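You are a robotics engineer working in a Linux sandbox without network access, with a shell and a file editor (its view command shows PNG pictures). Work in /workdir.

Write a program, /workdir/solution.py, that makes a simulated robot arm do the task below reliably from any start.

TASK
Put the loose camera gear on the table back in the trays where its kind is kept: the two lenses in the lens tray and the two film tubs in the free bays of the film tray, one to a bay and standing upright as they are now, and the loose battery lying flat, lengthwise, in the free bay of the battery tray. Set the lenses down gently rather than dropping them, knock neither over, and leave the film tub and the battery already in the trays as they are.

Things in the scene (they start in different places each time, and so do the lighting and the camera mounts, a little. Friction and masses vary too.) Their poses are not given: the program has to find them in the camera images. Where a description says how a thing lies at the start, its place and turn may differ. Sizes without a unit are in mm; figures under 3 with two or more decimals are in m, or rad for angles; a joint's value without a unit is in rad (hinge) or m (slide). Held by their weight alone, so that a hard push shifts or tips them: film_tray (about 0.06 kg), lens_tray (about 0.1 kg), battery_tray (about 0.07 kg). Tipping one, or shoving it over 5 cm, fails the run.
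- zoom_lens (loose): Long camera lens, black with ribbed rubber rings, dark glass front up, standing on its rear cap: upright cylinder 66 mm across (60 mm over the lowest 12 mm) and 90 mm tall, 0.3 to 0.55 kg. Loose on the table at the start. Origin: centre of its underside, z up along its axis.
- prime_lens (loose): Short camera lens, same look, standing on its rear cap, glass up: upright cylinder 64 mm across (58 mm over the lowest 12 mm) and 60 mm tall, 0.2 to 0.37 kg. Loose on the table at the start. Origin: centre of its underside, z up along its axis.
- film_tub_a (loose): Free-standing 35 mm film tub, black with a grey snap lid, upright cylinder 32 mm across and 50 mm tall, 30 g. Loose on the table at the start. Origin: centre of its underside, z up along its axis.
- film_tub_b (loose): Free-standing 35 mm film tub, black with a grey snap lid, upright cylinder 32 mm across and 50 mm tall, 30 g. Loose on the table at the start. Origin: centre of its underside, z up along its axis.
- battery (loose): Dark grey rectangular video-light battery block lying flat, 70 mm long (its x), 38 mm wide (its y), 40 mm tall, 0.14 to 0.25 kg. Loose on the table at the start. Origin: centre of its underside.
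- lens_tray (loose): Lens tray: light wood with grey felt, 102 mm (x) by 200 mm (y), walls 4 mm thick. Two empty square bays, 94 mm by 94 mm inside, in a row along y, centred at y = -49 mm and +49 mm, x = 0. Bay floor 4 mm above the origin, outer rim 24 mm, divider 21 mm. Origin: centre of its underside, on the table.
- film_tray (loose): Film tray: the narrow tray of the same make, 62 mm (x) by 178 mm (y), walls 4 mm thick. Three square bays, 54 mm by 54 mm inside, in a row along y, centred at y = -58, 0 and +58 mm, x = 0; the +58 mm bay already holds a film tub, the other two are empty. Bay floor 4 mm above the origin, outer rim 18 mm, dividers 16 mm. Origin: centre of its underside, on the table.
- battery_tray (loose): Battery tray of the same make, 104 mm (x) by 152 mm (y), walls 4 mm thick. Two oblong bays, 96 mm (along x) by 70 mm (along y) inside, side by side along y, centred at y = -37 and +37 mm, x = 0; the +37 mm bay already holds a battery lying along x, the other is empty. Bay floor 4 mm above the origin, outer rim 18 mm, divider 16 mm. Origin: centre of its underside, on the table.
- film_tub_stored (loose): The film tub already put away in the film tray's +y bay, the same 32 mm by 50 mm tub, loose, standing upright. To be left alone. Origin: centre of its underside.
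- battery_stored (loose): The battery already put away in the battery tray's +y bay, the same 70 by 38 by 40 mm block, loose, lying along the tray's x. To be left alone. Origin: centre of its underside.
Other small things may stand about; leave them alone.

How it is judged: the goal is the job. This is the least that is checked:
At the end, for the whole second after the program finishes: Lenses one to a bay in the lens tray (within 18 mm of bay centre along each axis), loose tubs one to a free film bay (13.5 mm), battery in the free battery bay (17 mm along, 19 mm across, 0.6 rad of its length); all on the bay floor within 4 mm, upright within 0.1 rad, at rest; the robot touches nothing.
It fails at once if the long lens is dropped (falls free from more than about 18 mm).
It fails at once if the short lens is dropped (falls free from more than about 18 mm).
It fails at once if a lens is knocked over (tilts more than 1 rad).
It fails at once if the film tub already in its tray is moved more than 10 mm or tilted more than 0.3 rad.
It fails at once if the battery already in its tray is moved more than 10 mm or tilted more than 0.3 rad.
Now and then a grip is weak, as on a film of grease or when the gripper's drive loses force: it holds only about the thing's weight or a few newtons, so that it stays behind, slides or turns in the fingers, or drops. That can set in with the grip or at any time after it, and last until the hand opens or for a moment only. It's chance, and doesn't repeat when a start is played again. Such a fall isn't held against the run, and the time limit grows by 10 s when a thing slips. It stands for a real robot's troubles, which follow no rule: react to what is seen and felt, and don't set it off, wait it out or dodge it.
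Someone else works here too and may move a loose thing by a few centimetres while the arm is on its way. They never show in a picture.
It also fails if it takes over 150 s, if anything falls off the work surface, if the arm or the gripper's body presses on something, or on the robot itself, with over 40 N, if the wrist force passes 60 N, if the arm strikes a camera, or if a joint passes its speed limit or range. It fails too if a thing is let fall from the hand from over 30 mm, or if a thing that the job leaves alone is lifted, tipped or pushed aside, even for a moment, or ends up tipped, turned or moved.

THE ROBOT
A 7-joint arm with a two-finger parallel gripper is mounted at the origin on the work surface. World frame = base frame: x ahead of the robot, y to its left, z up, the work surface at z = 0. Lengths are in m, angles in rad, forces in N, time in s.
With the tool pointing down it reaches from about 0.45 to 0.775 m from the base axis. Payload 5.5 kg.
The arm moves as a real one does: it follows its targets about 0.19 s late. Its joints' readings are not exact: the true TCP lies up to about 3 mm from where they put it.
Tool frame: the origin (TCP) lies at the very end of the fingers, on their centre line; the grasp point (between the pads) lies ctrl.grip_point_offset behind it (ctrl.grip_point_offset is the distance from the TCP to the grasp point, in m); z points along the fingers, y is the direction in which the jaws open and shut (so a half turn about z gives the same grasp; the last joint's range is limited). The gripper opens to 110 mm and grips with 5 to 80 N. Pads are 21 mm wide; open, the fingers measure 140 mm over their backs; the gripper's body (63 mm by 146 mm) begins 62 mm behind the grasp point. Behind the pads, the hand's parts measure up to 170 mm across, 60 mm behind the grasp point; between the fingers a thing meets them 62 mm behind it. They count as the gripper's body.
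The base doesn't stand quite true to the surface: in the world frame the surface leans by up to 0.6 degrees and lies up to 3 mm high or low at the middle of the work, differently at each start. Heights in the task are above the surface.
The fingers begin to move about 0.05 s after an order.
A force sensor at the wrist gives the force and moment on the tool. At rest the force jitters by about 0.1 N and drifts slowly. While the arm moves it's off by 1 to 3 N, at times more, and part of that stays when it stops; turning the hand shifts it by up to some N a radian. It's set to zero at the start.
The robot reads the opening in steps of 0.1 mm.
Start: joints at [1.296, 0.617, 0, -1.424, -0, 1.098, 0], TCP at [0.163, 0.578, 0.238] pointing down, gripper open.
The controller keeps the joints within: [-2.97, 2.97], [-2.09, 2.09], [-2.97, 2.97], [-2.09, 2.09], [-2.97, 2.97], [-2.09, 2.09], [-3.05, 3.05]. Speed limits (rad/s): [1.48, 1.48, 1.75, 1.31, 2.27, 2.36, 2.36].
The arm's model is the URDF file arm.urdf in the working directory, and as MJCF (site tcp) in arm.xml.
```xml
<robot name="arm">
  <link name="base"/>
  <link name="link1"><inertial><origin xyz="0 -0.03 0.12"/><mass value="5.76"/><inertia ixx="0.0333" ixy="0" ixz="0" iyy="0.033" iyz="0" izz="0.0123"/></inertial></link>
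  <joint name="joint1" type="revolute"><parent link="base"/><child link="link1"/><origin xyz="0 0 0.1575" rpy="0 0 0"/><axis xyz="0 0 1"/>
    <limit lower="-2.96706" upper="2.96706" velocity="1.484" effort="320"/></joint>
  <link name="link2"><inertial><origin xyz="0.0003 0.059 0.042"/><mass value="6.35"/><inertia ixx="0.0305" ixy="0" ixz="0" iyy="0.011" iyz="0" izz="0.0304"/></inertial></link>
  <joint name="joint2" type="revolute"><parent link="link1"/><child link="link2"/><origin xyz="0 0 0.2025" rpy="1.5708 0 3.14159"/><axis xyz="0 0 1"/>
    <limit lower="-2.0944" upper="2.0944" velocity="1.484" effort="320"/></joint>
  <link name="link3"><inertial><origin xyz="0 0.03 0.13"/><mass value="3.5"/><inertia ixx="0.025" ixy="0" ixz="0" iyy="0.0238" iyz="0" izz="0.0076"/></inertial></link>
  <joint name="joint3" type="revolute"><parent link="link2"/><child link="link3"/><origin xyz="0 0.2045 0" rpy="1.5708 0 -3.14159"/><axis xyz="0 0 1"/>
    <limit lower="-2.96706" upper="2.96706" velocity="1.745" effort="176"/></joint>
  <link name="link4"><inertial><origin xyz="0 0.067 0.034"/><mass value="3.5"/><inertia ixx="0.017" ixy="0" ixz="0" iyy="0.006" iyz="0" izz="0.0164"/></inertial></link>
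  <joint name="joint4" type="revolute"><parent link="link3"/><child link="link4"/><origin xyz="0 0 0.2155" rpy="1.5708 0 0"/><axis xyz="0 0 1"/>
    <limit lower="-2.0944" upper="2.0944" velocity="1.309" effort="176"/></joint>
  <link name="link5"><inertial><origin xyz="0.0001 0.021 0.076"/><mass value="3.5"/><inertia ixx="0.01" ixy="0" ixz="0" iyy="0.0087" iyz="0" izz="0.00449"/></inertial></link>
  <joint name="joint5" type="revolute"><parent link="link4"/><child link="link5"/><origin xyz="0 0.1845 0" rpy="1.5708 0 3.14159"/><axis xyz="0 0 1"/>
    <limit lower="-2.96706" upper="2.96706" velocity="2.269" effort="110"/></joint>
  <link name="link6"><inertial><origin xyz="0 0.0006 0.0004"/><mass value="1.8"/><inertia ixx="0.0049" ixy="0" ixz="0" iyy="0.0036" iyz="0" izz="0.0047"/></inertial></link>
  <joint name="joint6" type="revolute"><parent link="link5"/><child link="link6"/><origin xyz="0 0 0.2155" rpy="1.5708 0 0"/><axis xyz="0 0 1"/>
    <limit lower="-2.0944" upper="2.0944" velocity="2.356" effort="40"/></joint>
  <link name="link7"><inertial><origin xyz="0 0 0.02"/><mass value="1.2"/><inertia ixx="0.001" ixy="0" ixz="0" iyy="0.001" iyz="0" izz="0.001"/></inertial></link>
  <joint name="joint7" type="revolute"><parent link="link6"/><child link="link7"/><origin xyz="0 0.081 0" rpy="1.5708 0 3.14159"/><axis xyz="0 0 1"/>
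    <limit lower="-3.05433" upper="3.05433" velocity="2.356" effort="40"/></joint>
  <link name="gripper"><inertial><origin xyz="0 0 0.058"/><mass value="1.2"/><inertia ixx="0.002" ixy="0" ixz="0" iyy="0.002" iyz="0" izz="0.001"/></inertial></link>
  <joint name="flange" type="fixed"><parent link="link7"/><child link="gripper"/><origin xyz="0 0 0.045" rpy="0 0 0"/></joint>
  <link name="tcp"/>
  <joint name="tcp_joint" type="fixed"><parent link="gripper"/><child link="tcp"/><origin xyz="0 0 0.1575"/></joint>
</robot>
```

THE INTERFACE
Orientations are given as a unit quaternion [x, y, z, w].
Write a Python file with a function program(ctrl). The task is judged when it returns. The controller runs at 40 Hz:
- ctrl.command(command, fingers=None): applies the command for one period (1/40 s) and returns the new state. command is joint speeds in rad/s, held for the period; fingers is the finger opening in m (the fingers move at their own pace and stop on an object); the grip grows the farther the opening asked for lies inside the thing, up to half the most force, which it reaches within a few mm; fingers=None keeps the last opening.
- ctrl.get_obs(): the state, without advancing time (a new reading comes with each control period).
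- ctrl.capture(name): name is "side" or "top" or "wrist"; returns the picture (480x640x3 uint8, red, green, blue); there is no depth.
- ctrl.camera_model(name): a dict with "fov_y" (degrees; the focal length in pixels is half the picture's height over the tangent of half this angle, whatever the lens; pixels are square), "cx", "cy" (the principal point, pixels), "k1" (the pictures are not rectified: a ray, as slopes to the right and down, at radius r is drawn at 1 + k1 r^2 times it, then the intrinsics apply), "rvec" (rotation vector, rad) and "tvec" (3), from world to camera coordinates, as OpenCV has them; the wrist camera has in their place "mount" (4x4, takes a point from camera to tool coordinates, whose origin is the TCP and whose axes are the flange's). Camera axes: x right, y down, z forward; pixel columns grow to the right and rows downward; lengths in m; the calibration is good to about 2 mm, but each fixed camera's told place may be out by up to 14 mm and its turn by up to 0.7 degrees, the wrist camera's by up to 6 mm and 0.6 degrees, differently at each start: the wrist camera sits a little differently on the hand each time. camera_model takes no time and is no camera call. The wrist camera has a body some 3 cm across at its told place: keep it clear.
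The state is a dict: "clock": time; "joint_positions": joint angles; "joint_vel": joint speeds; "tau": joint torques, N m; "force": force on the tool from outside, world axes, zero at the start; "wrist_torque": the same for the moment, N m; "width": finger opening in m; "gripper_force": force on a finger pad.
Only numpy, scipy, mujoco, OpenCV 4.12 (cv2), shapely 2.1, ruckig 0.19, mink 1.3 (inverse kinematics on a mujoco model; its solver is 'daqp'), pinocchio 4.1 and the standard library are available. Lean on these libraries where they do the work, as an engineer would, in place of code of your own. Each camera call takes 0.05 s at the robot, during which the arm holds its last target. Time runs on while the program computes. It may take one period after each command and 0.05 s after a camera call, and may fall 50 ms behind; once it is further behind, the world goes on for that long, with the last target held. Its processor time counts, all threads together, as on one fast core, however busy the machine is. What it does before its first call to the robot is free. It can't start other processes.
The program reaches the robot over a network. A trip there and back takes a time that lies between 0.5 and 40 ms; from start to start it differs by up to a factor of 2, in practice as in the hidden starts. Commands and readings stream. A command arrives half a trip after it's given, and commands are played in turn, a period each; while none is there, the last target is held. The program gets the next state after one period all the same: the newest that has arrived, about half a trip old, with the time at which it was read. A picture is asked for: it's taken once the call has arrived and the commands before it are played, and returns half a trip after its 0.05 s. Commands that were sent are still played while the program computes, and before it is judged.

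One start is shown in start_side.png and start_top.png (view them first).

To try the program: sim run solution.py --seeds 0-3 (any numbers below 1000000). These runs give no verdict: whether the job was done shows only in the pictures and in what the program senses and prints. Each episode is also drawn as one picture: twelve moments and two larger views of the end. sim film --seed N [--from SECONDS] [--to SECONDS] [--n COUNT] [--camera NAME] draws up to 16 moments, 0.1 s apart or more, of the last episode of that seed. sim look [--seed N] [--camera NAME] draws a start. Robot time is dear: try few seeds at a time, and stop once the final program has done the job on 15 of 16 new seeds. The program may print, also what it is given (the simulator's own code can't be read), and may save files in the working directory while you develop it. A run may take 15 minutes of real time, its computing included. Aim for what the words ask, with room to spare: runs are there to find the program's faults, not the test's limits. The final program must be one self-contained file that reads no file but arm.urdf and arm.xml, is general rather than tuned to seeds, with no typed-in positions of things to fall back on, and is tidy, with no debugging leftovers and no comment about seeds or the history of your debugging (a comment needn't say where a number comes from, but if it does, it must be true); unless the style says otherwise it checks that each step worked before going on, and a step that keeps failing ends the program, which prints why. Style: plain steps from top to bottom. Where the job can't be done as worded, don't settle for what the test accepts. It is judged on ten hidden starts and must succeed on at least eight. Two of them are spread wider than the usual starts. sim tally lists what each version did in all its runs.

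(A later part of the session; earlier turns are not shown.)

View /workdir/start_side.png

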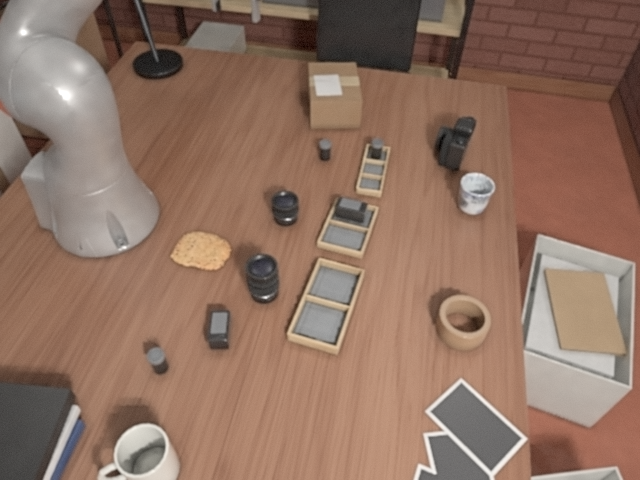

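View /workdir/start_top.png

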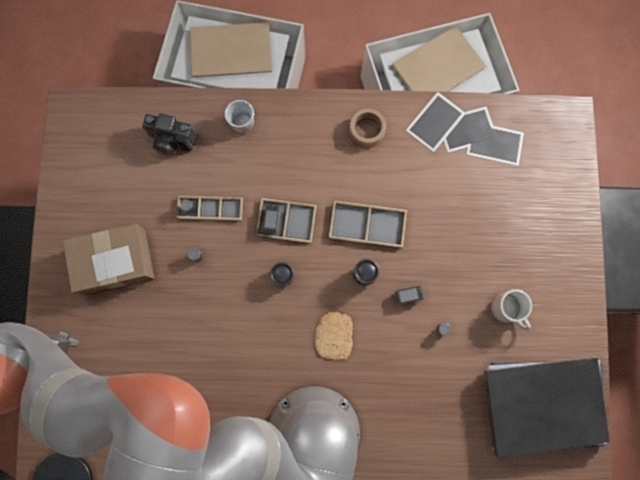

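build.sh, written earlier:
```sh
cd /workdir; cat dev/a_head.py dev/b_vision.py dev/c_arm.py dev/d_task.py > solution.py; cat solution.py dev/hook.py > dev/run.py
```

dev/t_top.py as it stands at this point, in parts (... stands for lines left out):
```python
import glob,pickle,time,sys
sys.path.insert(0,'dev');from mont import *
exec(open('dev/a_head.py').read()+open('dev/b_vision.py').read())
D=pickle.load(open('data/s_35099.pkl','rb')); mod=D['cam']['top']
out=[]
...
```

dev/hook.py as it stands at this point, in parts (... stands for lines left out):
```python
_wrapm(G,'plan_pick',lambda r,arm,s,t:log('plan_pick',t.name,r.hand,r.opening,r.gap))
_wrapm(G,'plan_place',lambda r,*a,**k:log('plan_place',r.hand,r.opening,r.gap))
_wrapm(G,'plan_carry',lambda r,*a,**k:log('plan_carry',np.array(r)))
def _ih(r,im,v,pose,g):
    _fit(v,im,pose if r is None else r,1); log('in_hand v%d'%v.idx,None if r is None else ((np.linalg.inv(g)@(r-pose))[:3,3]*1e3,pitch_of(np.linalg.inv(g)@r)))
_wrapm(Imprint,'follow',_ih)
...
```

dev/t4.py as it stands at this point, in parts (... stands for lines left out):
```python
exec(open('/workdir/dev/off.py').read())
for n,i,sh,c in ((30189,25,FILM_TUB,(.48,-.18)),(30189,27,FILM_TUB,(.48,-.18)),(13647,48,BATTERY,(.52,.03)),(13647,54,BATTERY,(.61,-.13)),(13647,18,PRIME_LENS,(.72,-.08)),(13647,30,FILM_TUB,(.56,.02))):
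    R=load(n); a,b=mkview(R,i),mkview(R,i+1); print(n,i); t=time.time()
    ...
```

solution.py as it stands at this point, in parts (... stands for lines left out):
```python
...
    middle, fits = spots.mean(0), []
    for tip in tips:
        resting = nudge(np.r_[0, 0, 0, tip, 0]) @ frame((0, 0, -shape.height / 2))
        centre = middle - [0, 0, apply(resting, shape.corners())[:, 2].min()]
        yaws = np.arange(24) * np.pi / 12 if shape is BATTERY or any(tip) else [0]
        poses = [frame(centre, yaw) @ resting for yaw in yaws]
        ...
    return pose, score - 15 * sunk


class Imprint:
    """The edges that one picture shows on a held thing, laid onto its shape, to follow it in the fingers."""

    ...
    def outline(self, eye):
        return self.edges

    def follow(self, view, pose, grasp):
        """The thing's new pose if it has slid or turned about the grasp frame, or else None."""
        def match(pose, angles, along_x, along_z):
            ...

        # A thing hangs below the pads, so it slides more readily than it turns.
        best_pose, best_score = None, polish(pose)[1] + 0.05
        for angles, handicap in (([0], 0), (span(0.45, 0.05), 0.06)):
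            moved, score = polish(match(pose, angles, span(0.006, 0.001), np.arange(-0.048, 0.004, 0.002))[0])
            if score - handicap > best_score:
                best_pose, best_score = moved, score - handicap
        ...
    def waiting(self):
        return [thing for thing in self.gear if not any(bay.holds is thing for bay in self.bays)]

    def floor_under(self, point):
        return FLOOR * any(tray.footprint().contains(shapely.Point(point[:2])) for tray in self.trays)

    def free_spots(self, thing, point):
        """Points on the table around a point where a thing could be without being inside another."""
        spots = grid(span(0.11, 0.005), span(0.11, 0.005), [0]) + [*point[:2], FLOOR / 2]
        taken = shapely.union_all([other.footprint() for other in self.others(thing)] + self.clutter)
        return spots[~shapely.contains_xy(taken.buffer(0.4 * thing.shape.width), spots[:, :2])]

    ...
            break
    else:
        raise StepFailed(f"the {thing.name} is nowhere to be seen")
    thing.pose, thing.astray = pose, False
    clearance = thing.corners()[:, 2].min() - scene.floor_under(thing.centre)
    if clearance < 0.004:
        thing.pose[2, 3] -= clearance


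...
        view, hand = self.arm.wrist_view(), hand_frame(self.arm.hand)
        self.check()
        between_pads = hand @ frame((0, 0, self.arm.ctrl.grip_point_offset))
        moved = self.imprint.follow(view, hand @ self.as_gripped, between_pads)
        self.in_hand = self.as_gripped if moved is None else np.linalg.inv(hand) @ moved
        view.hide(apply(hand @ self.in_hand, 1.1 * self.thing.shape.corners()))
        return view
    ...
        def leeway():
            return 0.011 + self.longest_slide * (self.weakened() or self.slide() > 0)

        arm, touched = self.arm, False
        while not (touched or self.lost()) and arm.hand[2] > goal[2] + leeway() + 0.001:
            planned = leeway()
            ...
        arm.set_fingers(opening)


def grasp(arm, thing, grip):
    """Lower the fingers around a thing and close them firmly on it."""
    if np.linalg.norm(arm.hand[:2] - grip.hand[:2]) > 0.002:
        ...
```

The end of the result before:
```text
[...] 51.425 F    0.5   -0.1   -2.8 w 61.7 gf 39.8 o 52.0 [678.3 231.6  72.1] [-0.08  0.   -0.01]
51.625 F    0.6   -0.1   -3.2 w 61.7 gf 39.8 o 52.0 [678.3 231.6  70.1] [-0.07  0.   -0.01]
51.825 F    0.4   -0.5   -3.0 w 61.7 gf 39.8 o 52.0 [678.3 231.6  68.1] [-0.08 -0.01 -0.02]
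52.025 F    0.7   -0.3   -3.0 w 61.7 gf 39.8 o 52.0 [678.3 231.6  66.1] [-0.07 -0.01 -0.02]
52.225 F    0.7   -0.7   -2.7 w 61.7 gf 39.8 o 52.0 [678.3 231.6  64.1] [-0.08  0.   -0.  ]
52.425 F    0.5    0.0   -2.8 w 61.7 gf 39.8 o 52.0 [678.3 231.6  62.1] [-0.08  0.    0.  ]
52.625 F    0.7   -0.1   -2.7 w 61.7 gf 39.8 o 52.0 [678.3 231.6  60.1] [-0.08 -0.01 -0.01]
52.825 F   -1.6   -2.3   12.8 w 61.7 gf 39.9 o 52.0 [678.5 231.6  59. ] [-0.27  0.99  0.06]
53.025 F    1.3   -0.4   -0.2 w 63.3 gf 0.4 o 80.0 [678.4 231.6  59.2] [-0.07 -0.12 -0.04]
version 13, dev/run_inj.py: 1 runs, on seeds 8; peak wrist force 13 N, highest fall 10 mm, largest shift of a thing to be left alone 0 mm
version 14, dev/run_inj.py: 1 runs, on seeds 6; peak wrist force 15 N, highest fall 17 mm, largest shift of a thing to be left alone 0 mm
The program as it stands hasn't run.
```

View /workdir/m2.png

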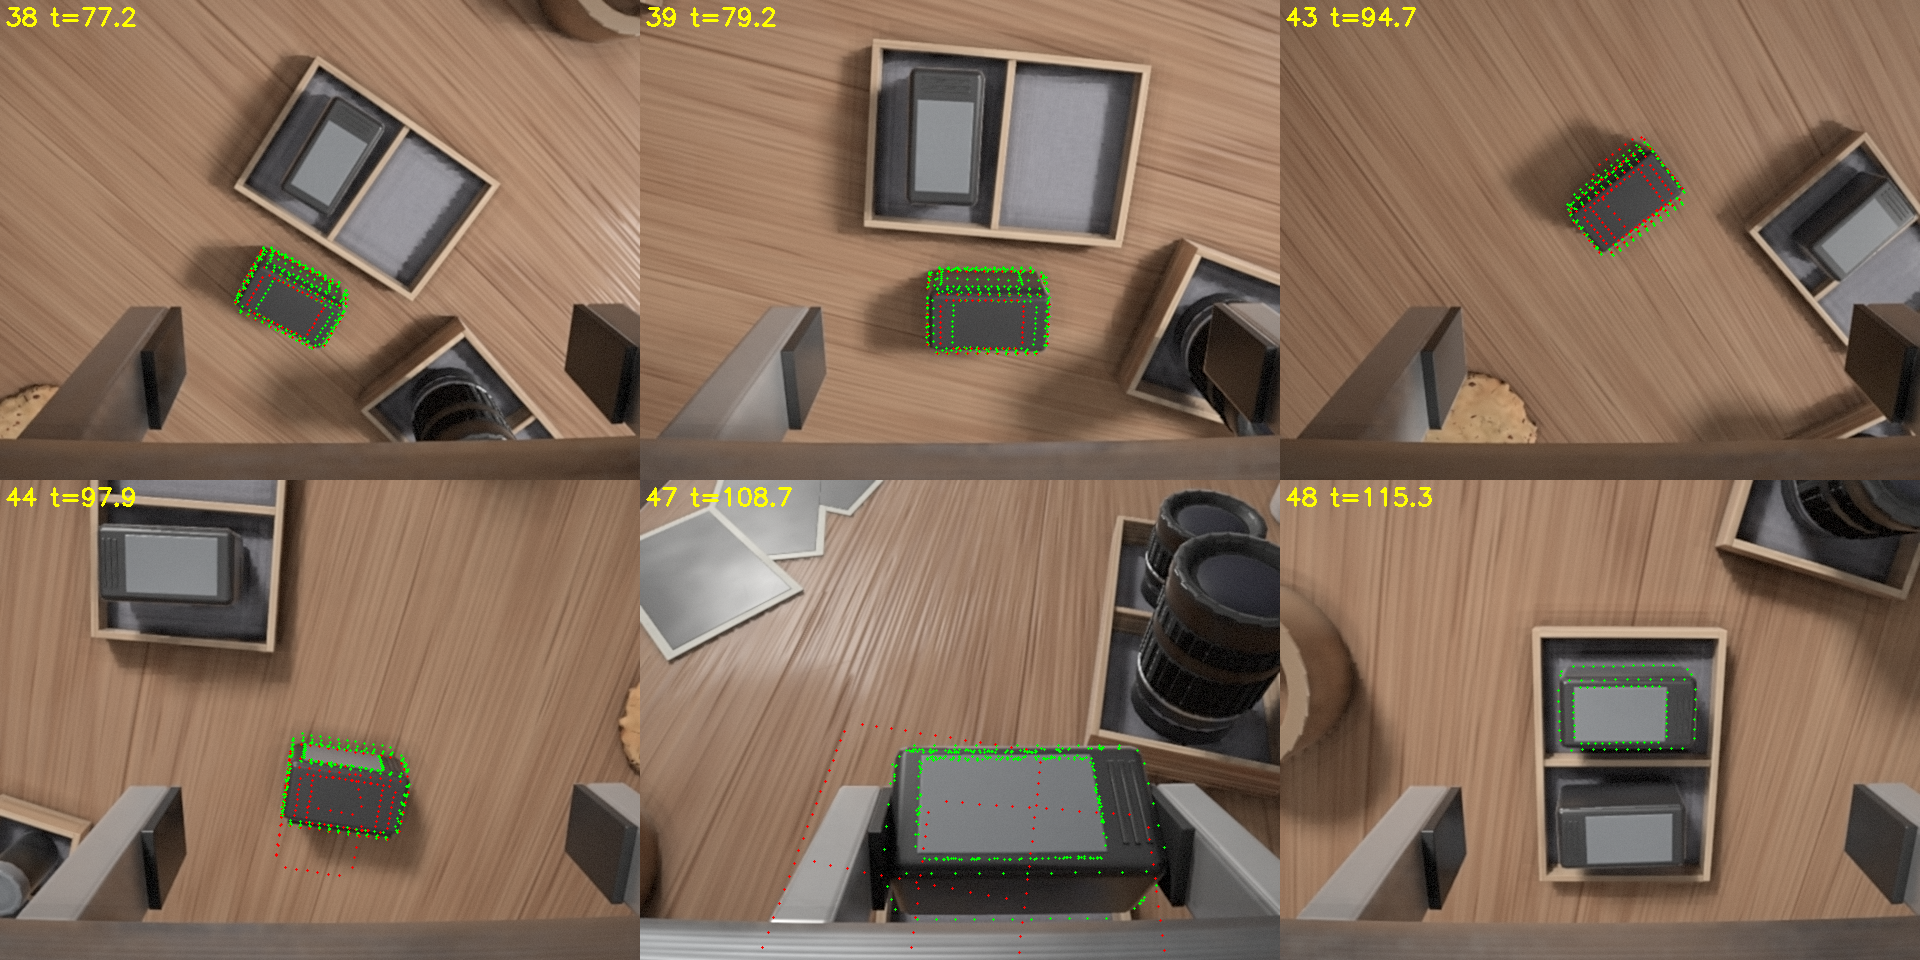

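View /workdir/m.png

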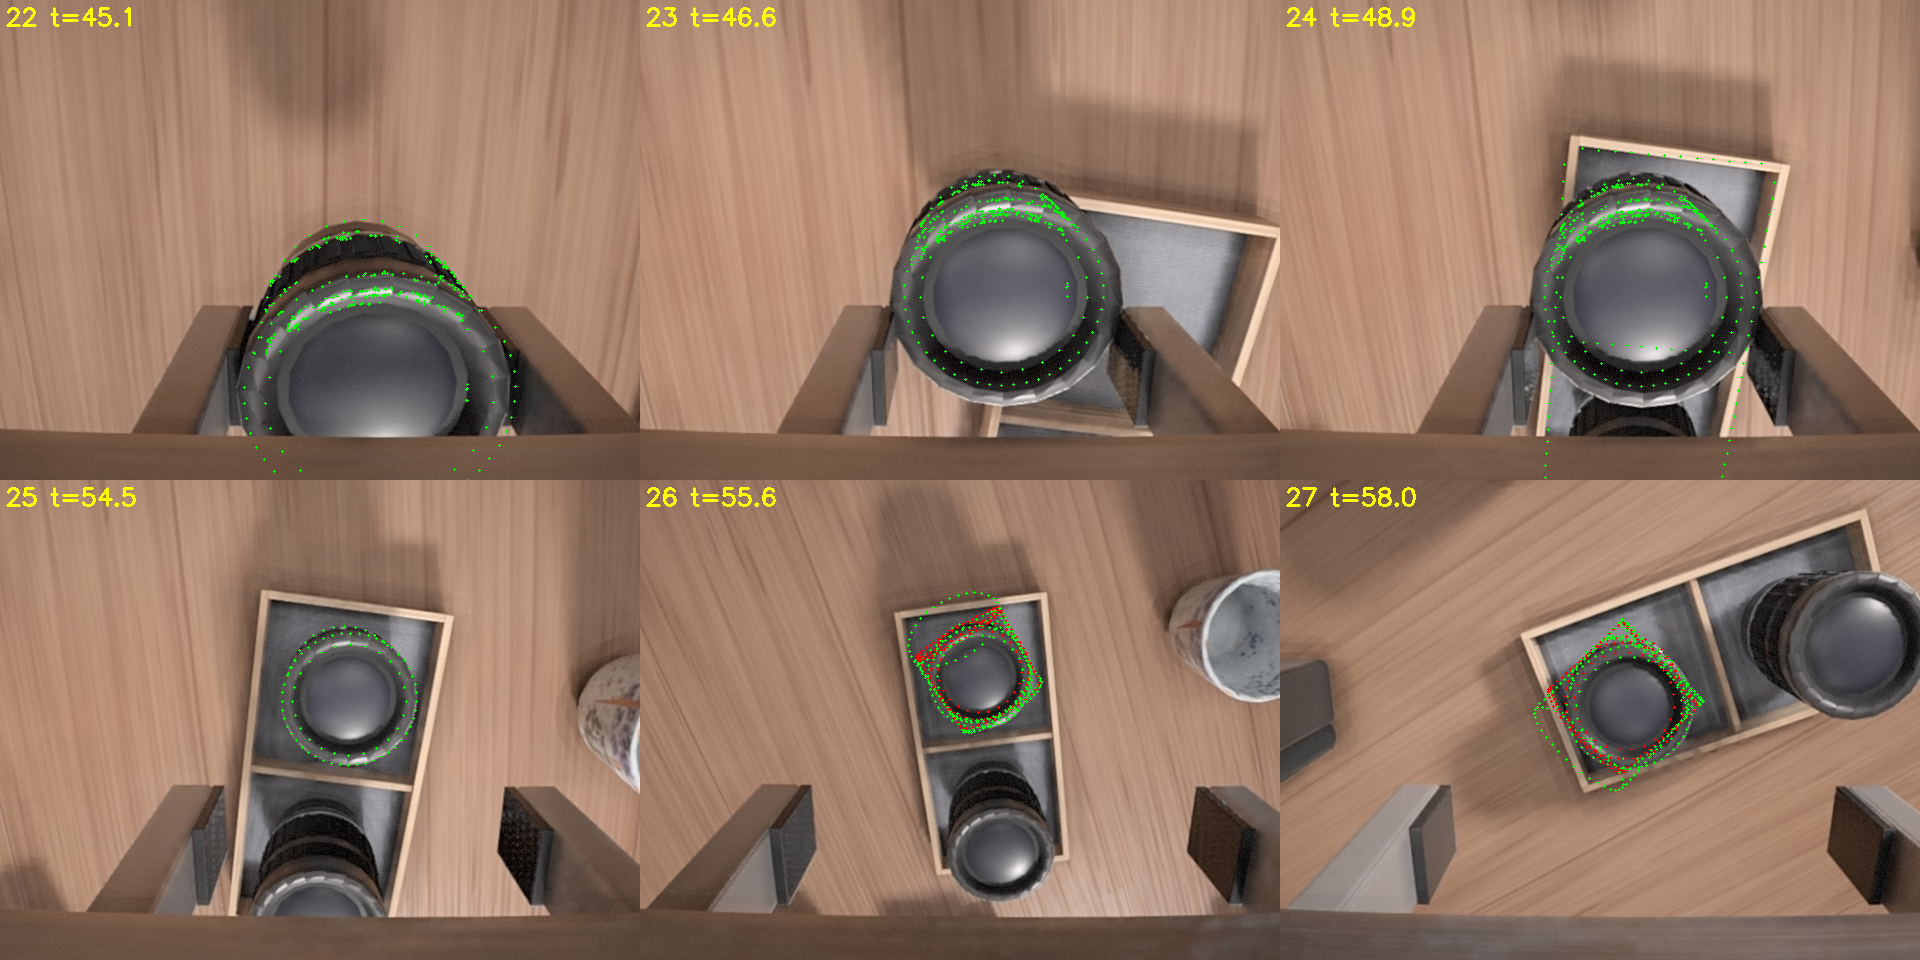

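```bash
cd /workdir; python - <<'E'
s=open('dev/b_vision.py').read()
s=s.replace("def follow(self, view, pose, grasp):","def follow(self, view, pose, grasp, longest_slide):").replace("""        for angles, handicap in (([0], 0), (span(0.45, 0.05), 0.06)):
            moved, score = polish(match(pose, angles, span(0.006, 0.001), np.arange(-0.048, 0.004, 0.002))[0])""","""        slides = np.arange(0.002, -longest_slide - 0.003, -0.002)
        for angles, handicap in (([0], 0), (span(0.45, 0.05), 0.06)):
            moved, score = polish(match(pose, angles, span(0.008, 0.001), slides)[0])""")
s=s.replace('''class Imprint''','''def label_end_is_right(view, pose):
    """Whether a battery on its side shows the label on the face towards the camera just when its pose says so."""
    top_faces_us = view.eye_in(pose)[2] > BATTERY.height / 2
    middle, ends = (grid(xs, span(0.008, 0.004), [BATTERY.height * top_faces_us])
                    for xs in (span(0.012, 0.006), [-0.031, 0.031]))
    middle, ends = (np.median(sample(view.tone, view.project(apply(pose, part)))) for part in (middle, ends))
    return (middle - ends > 0.2) == top_faces_us


class Imprint''')
s=s.replace("        centre = middle - [0, 0, apply(resting","        centre = middle - [0, 0, apply(resting")
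open('dev/b_vision.py','w').write(s)
s=open('dev/d_task.py').read()
s=s.replace("between_pads)\n        self.in_hand","between_pads, self.longest_slide)\n        self.in_hand")
s=s.replace('''    def floor_under(self, point):
        return FLOOR * any(tray.footprint().contains(shapely.Point(point[:2])) for tray in self.trays)
''','''    def floor_under(self, points):
        return FLOOR * shapely.contains_xy(shapely.union_all([tray.footprint() for tray in self.trays]), points[..., :2])
''').replace('''+ [*point[:2], FLOOR / 2]
''','''+ [*point[:2], 0]
        spots[:, 2] = self.floor_under(spots)
''')
s=s.replace('''    thing.pose, thing.astray = pose, False
    clearance''','''    thing.pose, thing.astray = pose, False
    if shape is BATTERY and thing.tilt > 1.2 and not label_end_is_right(views[1], pose):
        thing.pose = about(thing.centre, frame(yaw=np.pi)) @ pose
    clearance''')
a=s.index('        arm, touched = self.arm, False'); b=s.index('def grasp(')
s=s[:a]+'''        def lower(to, speed, limit):
            planned = leeway()
            return arm.feel_down(at_height(goal, goal[2] + to), speed, limit,
                                 stop=lambda: self.lost() or leeway() > planned)

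        # The force reading is only trusted at a crawl, so a bump at a higher speed is felt again slowly.
        arm, bumped, lowest = self.arm, False, -0.004
        while not self.lost() and (above := arm.hand[2] - goal[2]) > lowest + 0.001:
            if bumped or above < 0.003:
                arm.settle(0.002)
                if lower(max(above - 0.007, lowest), 0.004, 2.5):
                    break
                bumped = False
            elif above > leeway() + 0.002:
                bumped = lower(leeway(), 0.06, 6)
            else:
                bumped = lower(0.002, 0.01, 4)
        arm.set_fingers(opening)


'''+s[b:]
open('dev/d_task.py','w').write(s)
s=open('dev/hook.py').read()
s=s.replace("def _ih(r,im,v,pose,g):","def _ih(r,im,v,pose,g,l):")
open('dev/hook.py','w').write(s)
E
sh dev/build.sh; python - <<'E'
exec(open('/workdir/dev/off.py').read())
R=load(13647)
for i in (39,44):
    v=mkview(R,i)
    for f in [f for f in R['fits'] if f[0]==i][:2]: print(i,f[5][:3,2],label_end_is_right(v,f[5]))
E
awk 'length>120{print FILENAME": "FNR}' solution.py; wc -l solution.py; sed -n '/---- the arm/,$p' solution.py
```

```text
39 [-0.966 -0.259  0.   ] True
39 [0.966 0.259 0.   ] False
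44 [-0.092  0.996  0.   ] False
44 [ 0.102 -0.995  0.   ] True
solution.py: 642
solution.py: 951
solution.py: 1071
1462 solution.py
# ---------------------------------------------------------------- the arm
# The hand's frame has its origin at the TCP, z up along the fingers, y along the jaws' travel and x
# towards the wrist camera. A hand pose is given as (x, y, height, yaw, pitch).

PERIOD = 1 / 40
JOINT_SPEEDS = np.array([1.48, 1.48, 1.75, 1.31, 2.27, 2.36, 2.36])
HAND_TO_TOOL = np.diag([-1.0, 1.0, -1.0, 1.0])
FULL_OPENING = 0.110
MAX_TWIST = 2.95  # of the hand's yaw against the arm's bearing
REACH = (0.42, 0.78)
TRAVEL_HEIGHT = 0.165


def hand_frame(hand):
    return frame(hand[:3], hand[3], hand[4])


def at_height(hand, height):
    return np.r_[hand[:2], height, hand[3:]]


def twist(hand):
    return wrap(hand[3] - bearing(hand))


def viewpoint(point, yaw, height):
    """The hand pose above a point, or as near to it as the arm reaches."""
    radius = np.hypot(*point[:2])
    return np.r_[point[:2] * np.clip(radius, REACH[0], REACH[1] + 0.02 - 0.2 * height) / radius, height, yaw, 0]


def hand_parts(opening):
    """The corners of the two fingers, the body, the camera and the wrist, in the hand's frame."""
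    inner = opening / 2
    fingers = [np.vstack([grid([-0.011, 0.011], [side * inner, side * (inner + 0.015)], [0]),
                          grid([-0.015, 0.015], [side * inner, side * (inner + 0.022)], [0.072])])
               for side in (-1, 1)]
    half = max(0.073, inner + 0.030)
    body = grid([-0.032, 0.032], [-half, half], [0.072, 0.16])
    camera = grid([0.045, 0.090], [-0.008, 0.037], [0.116, 0.16])
    wrist = grid([-0.07, 0.07], [-0.07, 0.07], [0.17, 0.30])
    return fingers + [body, camera, wrist]


def route(start, goal, bulge=0.0, count=15):
    """Hand poses from start to goal, swinging around the base, bulged outwards in the middle."""
    ends = [(np.hypot(*hand[:2]), bearing(hand), hand[2], twist(hand), hand[4]) for hand in (start, goal)]
    radius, angle, height, turn, pitch = np.linspace(*ends, count).T
    radius = radius + bulge * np.sin(np.linspace(0, np.pi, count))
    return np.c_[radius * np.cos(angle), radius * np.sin(angle), height, angle + turn, pitch]


class Arm:
    def __init__(self, ctrl):
        self.configuration = mink.Configuration(mujoco.MjModel.from_xml_path("arm.xml"))
        self.tool_task = mink.FrameTask("tcp", "site", position_cost=1.0, orientation_cost=0.5)
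        self.elbow_task = mink.PostureTask(self.configuration.model, cost=[0, 0, 0.02, 0, 0, 0, 0])
        self.elbow_task.set_target(np.zeros(7))
        self.limits = [mink.ConfigurationLimit(self.configuration.model, min_distance_from_limits=0.015)]
        self.calibration = Calibration()
        self.ctrl = ctrl
        self.state = ctrl.get_obs()
        self.target = np.array(self.state["joint_positions"])
        self.opening = FULL_OPENING
        self.weakest_grip = 0.0  # the least pad force since the fingers last closed
        self.home = self.hand

    def tool_pose(self, joints):
        self.configuration.update(np.asarray(joints))
        return self.configuration.get_transform_frame_to_world("tcp", "site").as_matrix()

    def hand_at(self, joints):
        pose = self.tool_pose(joints) @ HAND_TO_TOOL
        x, y, z = pose[:3, 3]
        yaw, pitch, _ = Rotation.from_matrix(pose[:3, :3]).as_euler("ZYX")
        return np.array([x, y, z - self.calibration.table_height(pose[:3, 3]), yaw, pitch])

    @property
    def hand(self):
        """Where the hand has been told to be."""
        return self.hand_at(self.target)

    def solve(self, hands):
        """Joint angles for a sequence of hand poses, or None if one is out of reach."""
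        self.configuration.update(self.target)
        path = []
        for hand in hands:
            pose = hand_frame(hand) @ HAND_TO_TOOL
            pose[2, 3] += self.calibration.table_height(hand[:3])
            self.tool_task.set_target(mink.SE3.from_matrix(pose))
            for _ in range(12):
                step = mink.solve_ik(self.configuration, [self.tool_task, self.elbow_task], 1.0, "daqp",
                                     damping=1e-6, limits=self.limits)
                self.configuration.integrate_inplace(step, 1.0)
                if np.abs(step).max() < 1e-3:
                    break
            error = self.tool_task.compute_error(self.configuration)
            if np.linalg.norm(error[:3]) > 0.0015 or np.linalg.norm(error[3:]) > 0.01:
                return None
            path.append(self.configuration.q)
        return np.array(path)

    def reaches(self, hand):
        """Whether the hand can come down onto a pose from the travel height."""
        above = at_height(hand, TRAVEL_HEIGHT)
        hands = np.vstack([route(self.hand, above, count=6)[1:], route(above, hand, count=4)[1:]])
        return abs(twist(hand)) < MAX_TWIST and self.solve(hands) is not None

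    def step(self, joints):
        speeds = (joints - self.target) / PERIOD
        speeds /= max(1, np.max(np.abs(speeds) / (0.85 * JOINT_SPEEDS)))
        self.state = self.ctrl.command(speeds, fingers=self.opening)
        self.target = self.target + speeds * PERIOD
        self.weakest_grip = min(self.weakest_grip, self.state["gripper_force"])

    def wait(self, seconds):
        for _ in range(round(seconds / PERIOD)):
            self.step(self.target)

    def lag(self):
        return np.abs(self.target - self.state["joint_positions"]).max()

    def settle(self, tolerance=0.001):
        for _ in range(40):
            if self.lag() < tolerance:
                return
            self.step(self.target)

    def move(self, goal, speed=0.45, bulge=0.0, stop=lambda: False):
        """Move the hand to a pose. Returns False if stop() cut the move short."""
        start = self.hand
        count = 4 + int(20 * np.linalg.norm(goal[:3] - start[:3]) + 3 * abs(twist(goal) - twist(start))
                        + 6 * abs(goal[4] - start[4]))
        hands = route(start, goal, bulge, count)
        path = self.solve(hands[1:])
        if path is None:
            raise StepFailed(f"the arm cannot reach {np.round(goal, 3)}")
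        path = np.vstack([self.target, path])
        # Knots are spaced by the time that each piece takes at full speed.
        by_joints = np.max(np.abs(np.diff(path, axis=0)) / (0.7 * JOINT_SPEEDS), axis=1)
        by_hand = np.linalg.norm(np.diff(hands[:, :3], axis=0), axis=1) / speed
        knots = np.r_[0, np.cumsum(np.maximum(by_joints, by_hand) + 1e-4)]
        spline = CubicSpline(knots, path)
        limits, profile = ruckig.InputParameter(1), ruckig.Trajectory(1)
        limits.current_position, limits.target_position = [0.0], [knots[-1]]
        haste = np.clip(0.3 / speed, 3, 20)  # slow moves need less time to get up to speed
        limits.max_velocity, limits.max_acceleration, limits.max_jerk = [1.0], [haste], [3 * haste ** 2]
        ruckig.Ruckig(1).calculate(limits, profile)
        force_limit = max(22, np.linalg.norm(self.state["force"]) + 10)
        for time in np.arange(PERIOD, profile.duration + 1, PERIOD):
            self.step(spline(profile.at_time(min(time, profile.duration))[0][0]))
            if stop():
                return False
            if np.linalg.norm(self.state["force"]) > force_limit:
                self.back_off()
                raise StepFailed("the hand ran into something")
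            if time >= profile.duration and self.lag() < 0.006:
                break
        return True

    def back_off(self):
        """Take the target back to where the arm last was, which ends any pressing."""
        joints = np.array(self.state["joint_positions"])
        while np.abs(joints - self.target).max() > 1e-6:
            self.step(joints)
        self.wait(0.2)

    def feel_down(self, goal, speed, limit, stop=lambda: False):
        """Move until the upward push on the hand rises by limit newtons. Returns whether it did."""
        pushes = [self.state["force"][2]] * 2

        def pushed():
            return pushes[-1] - np.median(pushes[-20:-1]) > limit

        def watch():
            pushes.append(self.state["force"][2])
            return pushed() or stop()

        if not self.move(goal, speed, stop=watch):
            self.back_off()
        return pushed()

    def set_fingers(self, opening):
        """Order an opening and wait until the fingers have got there or have stopped."""
        self.opening = opening
        self.wait(0.15)
        widths = [np.inf] * 4
        for _ in range(80):
            widths.append(self.state["width"])
            if abs(widths[-1] - opening) < 0.001 or abs(widths[-1] - widths[-5]) < 0.0003:
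                return
            self.step(self.target)

    def holds_something(self):
        return self.state["width"] > self.opening + 0.006

    def wrist_view(self):
        self.settle()
        picture, model = self.ctrl.capture("wrist"), self.ctrl.camera_model("wrist")
        self.step(self.target)
        joints = self.state["joint_positions"]
        view = View(picture, model, self.tool_pose(joints) @ model["mount"], self.calibration)
        hand = hand_frame(self.hand_at(joints))
        for finger in hand_parts(self.state["width"] - 0.004)[:2]:
            view.hide(apply(hand, finger * [1.2, 1, 1] - [0, 0, 0.002]))
        view.hide(apply(hand, grid([-0.03, 0.025], [-0.09, 0.09], [0.072])))
        return view

    def top_view(self, calibration):
        model = self.ctrl.camera_model("top")
        view = View(self.ctrl.capture("top"), model, fixed_camera_pose(model), calibration)
        view.hide(apply(hand_frame(self.hand), grid([-0.1, 0.11], [-0.1, 0.1], [-0.01, 0.35])))
        return view


# ---------------------------------------------------------------- the scene

CLUTTER_HEIGHT = 0.125  # assumed for everything that is not camera gear or a tray
GOOD_MATCH = 0.42
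FAIR_MATCH = 0.35  # enough in a tray, where dark gear stands on shaded felt


@dataclass(eq=False)
class Bay:
    tray: Thing
    y: float
    takes: tuple
    holds: Thing = None

    @property
    def pose(self):
        return self.tray.pose @ frame((0, self.y, FLOOR))

    def fits(self, thing):
        """Whether a thing stands properly on this bay's floor."""
        local = np.linalg.inv(self.pose) @ thing.pose
        inside = np.abs(apply(local, thing.shape.corners())[:, :2]) < np.array(self.tray.shape.bay_size) / 2 + 0.002
        lengthwise = thing.shape is not BATTERY or abs(wrap(yaw_of(local), np.pi)) < 0.3
        return thing.shape in self.takes and thing.upright and inside.all() and lengthwise


class Scene:
    def __init__(self, trays):
        self.trays, self.gear, self.stored, self.clutter = trays, [], [], []
        self.bays = [Bay(tray, y, takes) for tray, takes in zip(trays, (LENSES, (BATTERY,), (FILM_TUB,)))
                     for y in tray.shape.bay_ys]
        self.top_calibration = Calibration()
        self.long_lens_votes = {}

    def others(self, thing):
        return [other for other in self.gear + self.stored if other is not thing and not other.astray]

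    def obstacles(self, but):
        """Footprints and heights of the table and of everything on it but one thing."""
        things = self.others(but) + self.trays
        return (np.array([thing.footprint() for thing in things] + self.clutter + [shapely.box(-1, -1, 1, 1)]),
                np.array([thing.top for thing in things] + [CLUTTER_HEIGHT] * len(self.clutter) + [0]))

    def waiting(self):
        return [thing for thing in self.gear if not any(bay.holds is thing for bay in self.bays)]

    def floor_under(self, points):
        return FLOOR * shapely.contains_xy(shapely.union_all([tray.footprint() for tray in self.trays]), points[..., :2])

    def free_spots(self, thing, point):
        """Points on the table around a point where a thing could be without being inside another."""
        spots = grid(span(0.11, 0.005), span(0.11, 0.005), [0]) + [*point[:2], 0]
        spots[:, 2] = self.floor_under(spots)
        taken = shapely.union_all([other.footprint() for other in self.others(thing)] + self.clutter)
        return spots[~shapely.contains_xy(taken.buffer(0.4 * thing.shape.width), spots[:, :2])]

    def book_in(self, thing):
        """Note the bay that a thing stands in, if it is a right one. Returns whether it is."""
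        for bay in self.bays:
            if bay.holds is None and bay.fits(thing):
                bay.holds = thing
                return True
        return False

    def recognise(self, view, thing, reach):
        """Search a picture for an upright thing around its last pose, and move it there if it is found."""
        shapes = LENSES if thing.shape in LENSES else (thing.shape,)
        turn = 0.1 + 12 * reach if thing.shape is BATTERY else 0
        fits = [search(view, shape, thing.pose, reach, turn) for shape in shapes]
        pose, score = max(fits, key=lambda fit: fit[1])
        if score < GOOD_MATCH or np.abs(pose - thing.pose)[:2, 3].max() > reach:
            return False
        if thing.shape in LENSES:
            self.long_lens_votes[thing] = self.long_lens_votes.get(thing, 0) + fits[0][1] - fits[1][1]
            thing.shape = ZOOM_LENS if self.long_lens_votes[thing] > -0.06 else PRIME_LENS
            pose, score = fits[LENSES.index(thing.shape)]
        if score >= GOOD_MATCH:
            thing.pose = pose
        return score >= GOOD_MATCH

    def update(self, view):
        """Find the waiting gear that a picture covers: first where it was, then farther off."""
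        sought = [thing for thing in self.waiting() if not thing.astray and thing.upright]
        for thing in self.others(None):
            if thing not in sought:
                view.hide(thing.corners())
        sought, found = [thing for thing in sought if view.covers(thing) > 0.55], []
        for reach in (0.012, 0.069):
            for thing in sought:
                if thing not in found and self.recognise(view, thing, reach):
                    found.append(thing)
                    view.hide(thing.corners())
        return found


# ---------------------------------------------------------------- planning

@dataclass
class Grip:
    hand: np.ndarray
    width: float  # of the thing between the pads
    opening: float  # of the fingers on their way in or out
    cost: float
    gap: float = 0.0  # to the nearest obstacle
    bay: Bay = None


def gaps(obstacles, hand, opening):
    """The gap between the hand and each obstacle; negative for an overlap."""
    outlines, heights = obstacles
    pose, least = hand_frame(hand), np.full(len(heights), np.inf)
    for part in hand_parts(opening):
        corners = apply(pose, part)
        shadow = shapely.multipoints(corners[:, :2]).convex_hull
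        beside, above = shapely.distance(shadow, outlines), corners[:, 2].min() - heights
        for index in np.flatnonzero((beside == 0) & (above < 0)):
< truncated lines 340-466 >
...da tray: -tray.centre[1]), []
    for trays, turn in ((left_to_right, 1.1), (left_to_right[::-1], -1.1)):
        for tray in trays:
            view = look_at(arm, tray.centre, bearing(tray.centre) + turn, 0.24)
            pose, score = search(view, tray.shape, tray.pose, 0.051, 0.16)
            if score < GOOD_MATCH:
                raise StepFailed(f"the wrist camera does not find the {tray.name}")
            sightings.append((view, tray, pose))
            tray.pose = pose
    error = calibrate(arm.calibration, scene.trays, sightings)
    if error > 1.5:
        raise StepFailed(f"the wrist camera's calibration is off by {error:.1f} pixels")
    correct_camera(top, seen_as, scene.trays)
    scene.top_calibration = top.calibration

    # A tray looks the same from both ends: the stored gear shows which end bay is taken.
    for tray, shape in zip(scene.trays[1:], (BATTERY, FILM_TUB)):
        views = [view for view, seen, _ in sightings if seen is tray]
        bays, turn = [bay for bay in scene.bays if bay.tray is tray], 0.12 * (shape is BATTERY)
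        fits = {bay: [search(view, shape, bay.pose, 0.009, turn) for view in views] for bay in (bays[0], bays[-1])}
        taken = max(fits, key=lambda bay: sum(score for _, score in fits[bay]))
        taken.holds = Thing("stored gear", shape, max(fits[taken], key=lambda fit: fit[1])[0])
        scene.stored.append(taken.holds)

    top_map = TopMap(top)
    for thing in scene.trays + scene.stored:
        top_map.claim(thing.corners())
    scene.gear = [top_map.find(name, shape) for name, shape in
                  (("first lens", ZOOM_LENS), ("second lens", ZOOM_LENS), ("battery", BATTERY),
                   ("first film tub", FILM_TUB), ("second film tub", FILM_TUB))]
    scene.clutter = top_map.clutter()

    # Only the wrist camera can tell the two lenses apart, and seeing one of them is enough.
    for view, _, _ in sightings:
        scene.update(view)
    if not scene.long_lens_votes:
        lens = min(scene.gear[:2], key=lambda thing: np.linalg.norm(thing.centre - arm.hand[:3]))
        scene.update(look_at(arm, lens.centre, bearing(lens.centre) + twist(arm.hand), 0.2))
    return scene


def choose_next(arm, scene):
    """Anything astray, then the tallest thing; but none that is hemmed in while another is not."""
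    waiting = sorted(scene.waiting(), key=lambda thing: (
        not thing.astray, -thing.shape.height, np.linalg.norm(thing.centre - arm.hand[:3])))
    for thing in waiting:
        if thing.astray or not thing.upright or plan_pick(arm, scene, thing).gap > 0.007:
            return thing
    return waiting[0]


def spot_from_top(arm, scene, thing):
    """Move the arm out of the top camera's way and look for a thing on the whole table."""
    rise(arm)
    arm.move(arm.home)
    top_map = TopMap(arm.top_view(scene.top_calibration))
    for other in scene.others(thing) + scene.trays:
        top_map.claim(other.corners())
    for outline in scene.clutter:
        top_map.claim(shapely.get_coordinates(shapely.force_3d(outline), include_z=True))
    return top_map.find(thing.name, thing.shape).centre


def find_again(arm, scene, thing):
    """Measure the full pose of a thing that has slipped, fallen or gone missing, from two sides."""
    def look(point, yaw, height):
        view = look_at(arm, point, yaw, height)
        for other in scene.others(thing):
            view.hide(other.corners())
        for tray in scene.trays:
            view.discount(tray)
        return view

    shape, point, turn = thing.shape, thing.centre, np.copysign(0.9, twist(arm.hand))
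    for last_resort in (False, True):
        if last_resort:
            point = spot_from_top(arm, scene, thing)
        first = look(point, bearing(point) + turn, 0.24)
        fits = search_fallen(first, shape, scene.free_spots(thing, point))
        if fits[0][1] < 0.3:
            continue
        point, axis = centre_of(shape, fits[0][0]), fits[0][0][:3, 2]
        yaw = bearing(point) - turn
        if abs(axis[2]) < 0.5:  # lying on its side: look at one end, to tell the top from the bottom
            yaw = bearing(point) + wrap(bearing(axis) - bearing(point), np.pi)
            point = apply(frame(point, yaw), [0.06, 0, 0])
        views = [first, look(point, yaw, 0.18)]
        fits = [refine(views, shape, pose, may_tilt=False) for pose, score in fits if score > fits[0][1] - 0.2]
        fits.sort(key=lambda fit: -fit[1])
        # It may be leaning on something, but only a clearly better match is taken for that.
        leaning = [refine(views, shape, pose, may_tilt=True) for pose, _ in fits[:2]]
        pose, score = max(fits + [(pose, score - 0.07) for pose, score in leaning], key=lambda fit: fit[1])
        if score > GOOD_MATCH:
            break
    else:
        raise StepFailed(f"the {thing.name} is nowhere to be seen")
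    thing.pose, thing.astray = pose, False
    if shape is BATTERY and thing.tilt > 1.2 and not label_end_is_right(views[1], pose):
        thing.pose = about(thing.centre, frame(yaw=np.pi)) @ pose
    clearance = thing.corners()[:, 2].min() - scene.floor_under(thing.centre)
    if clearance < 0.004:
        thing.pose[2, 3] -= clearance


def measure(arm, scene, thing, view):
    """Update the scene from a wrist picture, which has to show the thing."""
    if thing not in scene.update(view):
        thing.astray = True
        raise StepFailed(f"the {thing.name} is not where it was")


def line_up(arm, scene, thing):
    """Bring the open fingers just above a thing, following it if it is moved. Returns the grip."""
    grip = plan_pick(arm, scene, thing)
    if thing.upright:
        measure(arm, scene, thing, look_at(arm, thing.centre, grip.hand[3], TRAVEL_HEIGHT))
    for _ in range(ATTEMPTS):
        grip, planned_for = plan_pick(arm, scene, thing), thing.pose
        arm.opening = grip.opening
        above = at_height(grip.hand, TRAVEL_HEIGHT)
        if np.linalg.norm(arm.hand[:2] - above[:2]) > 0.006 or np.abs(wrap(arm.hand[3:] - above[3:])).max() > 0.1:
            arm.move(above)
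        arm.move(at_height(grip.hand, thing.top + 0.02), 0.25)
        if not thing.upright:
            return grip
        measure(arm, scene, thing, arm.wrist_view())
        shift, turn = (thing.pose - planned_for)[:2, 3], wrap(yaw_of(thing.pose) - yaw_of(planned_for), np.pi)
        grip.hand += [*shift, 0, turn, 0]
        room = gaps(scene.obstacles(but=thing), grip.hand, grip.opening).min()
        if np.linalg.norm(shift) < 0.005 and abs(turn) < 0.08 and room > min(0.004, grip.gap - 0.003):
            return grip
        rise(arm)
    raise StepFailed(f"the {thing.name} does not stay put")


class Load:
    """A thing in the fingers, watched for slipping by the pad force, the opening and the wrist camera."""

    def __init__(self, arm, thing, grip):
        self.arm, self.thing, self.width = arm, thing, grip.width
        self.as_gripped = self.in_hand = np.linalg.inv(hand_frame(grip.hand)) @ thing.pose
        self.longest_slide = thing.top - grip.hand[2]
        arm.weakest_grip = arm.state["gripper_force"]
        self.imprint = Imprint(arm.wrist_view(), thing.shape, thing.pose)

    def weakened(self):
        return self.arm.weakest_grip < FIRM_GRIP

    def slide(self):
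        return np.linalg.norm((self.in_hand - self.as_gripped)[:3, 3])

    def lost(self):
        return not self.arm.holds_something()

    def check(self):
        self.thing.pose = hand_frame(self.arm.hand_at(self.arm.state["joint_positions"])) @ self.in_hand
        if self.lost():
            raise StepFailed(f"the {self.thing.name} slipped out of the fingers")

    def look(self):
        """Measure where the thing sits in the fingers. Returns the picture, with the thing masked."""
        view, hand = self.arm.wrist_view(), hand_frame(self.arm.hand)
        self.check()
        between_pads = hand @ frame((0, 0, self.arm.ctrl.grip_point_offset))
        moved = self.imprint.follow(view, hand @ self.as_gripped, between_pads, self.longest_slide)
        self.in_hand = self.as_gripped if moved is None else np.linalg.inv(hand) @ moved
        view.hide(apply(hand @ self.in_hand, 1.1 * self.thing.shape.corners()))
        return view

    def carry(self, goal, speed, bulge=0.0):
        """Move the thing. Returns False if the move was cut short because the grip weakened."""
        was_weak = self.weakened()
        arrived = self.arm.move(goal, speed, bulge, stop=lambda: self.lost() or self.weakened() != was_weak)
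        self.check()
        return arrived

    def set_down(self, goal, opening):
        """Lower the thing until it stands, and let go. The hand creeps wherever the thing could touch."""
        def leeway():
            return 0.011 + self.longest_slide * (self.weakened() or self.slide() > 0)

        def lower(to, speed, limit):
            planned = leeway()
            return arm.feel_down(at_height(goal, goal[2] + to), speed, limit,
                                 stop=lambda: self.lost() or leeway() > planned)

        # The force reading is only trusted at a crawl, so a bump at a higher speed is felt again slowly.
        arm, bumped, lowest = self.arm, False, -0.004
        while not self.lost() and (above := arm.hand[2] - goal[2]) > lowest + 0.001:
            if bumped or above < 0.003:
                arm.settle(0.002)
                if lower(max(above - 0.007, lowest), 0.004, 2.5):
                    break
                bumped = False
            elif above > leeway() + 0.002:
                bumped = lower(leeway(), 0.06, 6)
            else:
                bumped = lower(0.002, 0.01, 4)
        arm.set_fingers(opening)


def grasp(arm, thing, grip):
    """Lower the fingers around a thing and close them firmly on it."""
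    if np.linalg.norm(arm.hand[:2] - grip.hand[:2]) > 0.002:
        arm.move(at_height(grip.hand, arm.hand[2]))
    if arm.feel_down(grip.hand, 0.07 if thing.upright and grip.gap > 0.003 else 0.012, 7):
        raise StepFailed(f"the hand met something on its way down to the {thing.name}")
    arm.settle(0.0006)
    for _ in range(ATTEMPTS):
        arm.set_fingers(grip.width - 0.012)
        if abs(arm.state["width"] - grip.width) > 0.004:
            arm.set_fingers(grip.opening)
            break
        load = Load(arm, thing, grip)
        if not load.weakened():
            return load
        print(f"{arm.state['clock']:.0f} s: the grip on the {thing.name} is weak; gripping again")
        arm.set_fingers(grip.opening)
    raise StepFailed(f"the fingers get no firm hold on the {thing.name}")


def transport(arm, scene, load, grip, goal):
    """Lift a load and carry it to above a hand pose. If it slips at the lift, it is put back."""
    bulge, height = plan_carry(scene, load, grip.hand, goal)
    if load.carry(at_height(grip.hand, height), 0.15):
        load.look()
    if load.weakened() or load.slide() > 0.008:
        load.set_down(grip.hand, grip.opening)
        raise StepFailed(f"the hold on the {load.thing.name} gave way at the lift")
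    if not load.carry(at_height(goal, height), 0.3, bulge):
        # The thing may hang lower now, and a weak grip needs a gentler ride.
        load.look()
        bulge, height = plan_carry(scene, load, arm.hand, goal)
        load.carry(at_height(arm.hand, max(height, arm.hand[2])), 0.1)
        load.carry(at_height(goal, height), 0.18, bulge)


def deliver(arm, scene, load, grip):
    """Take a load to a free bay, measure the tray again, and set the load down upright in the bay's middle."""
    try:
        drop = plan_place(arm, scene, load)
    except StepFailed:
        arm.set_fingers(grip.opening)
        raise
    transport(arm, scene, load, grip, drop.hand)
    view = load.look()
    if not measure_tray(view, drop.bay.tray, reach=0.006, points=12):
        measure_tray(view, drop.bay.tray, reach=0.045, points=30)
    spot = drop.bay.pose[:3, 3]
    goal = at_height(hand_for(load.in_hand, spot, drop.hand[3]), drop.hand[2])
    while np.linalg.norm(goal[:2] - arm.hand[:2]) > 0.003 or abs(goal[4] - arm.hand[4]) > 0.03:
        load.carry(at_height(goal, arm.hand[2]), 0.2)
    load.set_down(goal, drop.opening)
    load.thing.pose = frame(spot, yaw_of(hand_frame(goal) @ load.in_hand))


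def lay_aside(arm, scene, load, grip):
    """Lay a load that is held on its side on a free spot, across the arm, where the hand can lean to it."""
    height = -apply(load.in_hand, load.thing.shape.corners())[:, 2].min()
    spots = [Grip(np.r_[radius * np.cos(angle), radius * np.sin(angle), height, angle + turn, 0], grip.width,
                  grip.opening, cost=0.01 * abs(angle - bearing(grip.hand)))
             for radius, angle, turn in product((0.48, 0.54, 0.6), span(0.7, 0.1), (-np.pi / 2, np.pi / 2))]
    outlines, heights = scene.obstacles(but=load.thing)
    goal = best_grip(arm, (shapely.buffer(outlines, 0.05), heights), spots).hand
    transport(arm, scene, load, grip, goal)
    load.set_down(goal, grip.opening)


def confirm(arm, scene, thing):
    """See that a thing stands upright in a bay of its kind."""
    if abs(arm.hand[4]) > 0.1 or np.linalg.norm(arm.hand[:2] - thing.centre[:2]) > 0.02:
        view = look_at(arm, thing.centre, bearing(thing.centre) + twist(arm.hand), TRAVEL_HEIGHT)
    else:
        rise(arm)
        view = arm.wrist_view()
    pose, score = search(view, thing.shape, thing.pose, 0.015, 0.24 * (thing.shape is BATTERY))
    if score < FAIR_MATCH or np.linalg.norm((pose - thing.pose)[:2, 3]) > 0.005:
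        raise StepFailed(f"the {thing.name} is not where it was set down")
    thing.pose = pose
    if not scene.book_in(thing):
        raise StepFailed(f"the {thing.name} is not standing in its bay")


def put_away(arm, scene, thing):
    if thing.astray:
        find_again(arm, scene, thing)
        if scene.book_in(thing):
            return
    grip = line_up(arm, scene, thing)
    thing.astray = True
    load = grasp(arm, thing, grip)
    if abs(pitch_of(load.in_hand)) > 1.2:
        lay_aside(arm, scene, load, grip)
        raise StepFailed(f"the {thing.name} could not be stood up where it lay")
    deliver(arm, scene, load, grip)
    confirm(arm, scene, thing)
    thing.astray = False


def program(ctrl):
    arm = Arm(ctrl)
    try:
        scene = survey(arm)
        failures = dict.fromkeys(scene.gear, 0)
        while scene.waiting():
            thing = choose_next(arm, scene)
            try:
                put_away(arm, scene, thing)
                print(f"{arm.state['clock']:.0f} s: the {thing.name} is put away")
            except StepFailed as failure:
                failures[thing] += 1
                if failures[thing] == ATTEMPTS or arm.holds_something():
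                    raise
                print(f"{arm.state['clock']:.0f} s: {failure}; trying again")
        print("Everything is put away.")
    except StepFailed as failure:
        print(f"Giving up: {failure}")
```

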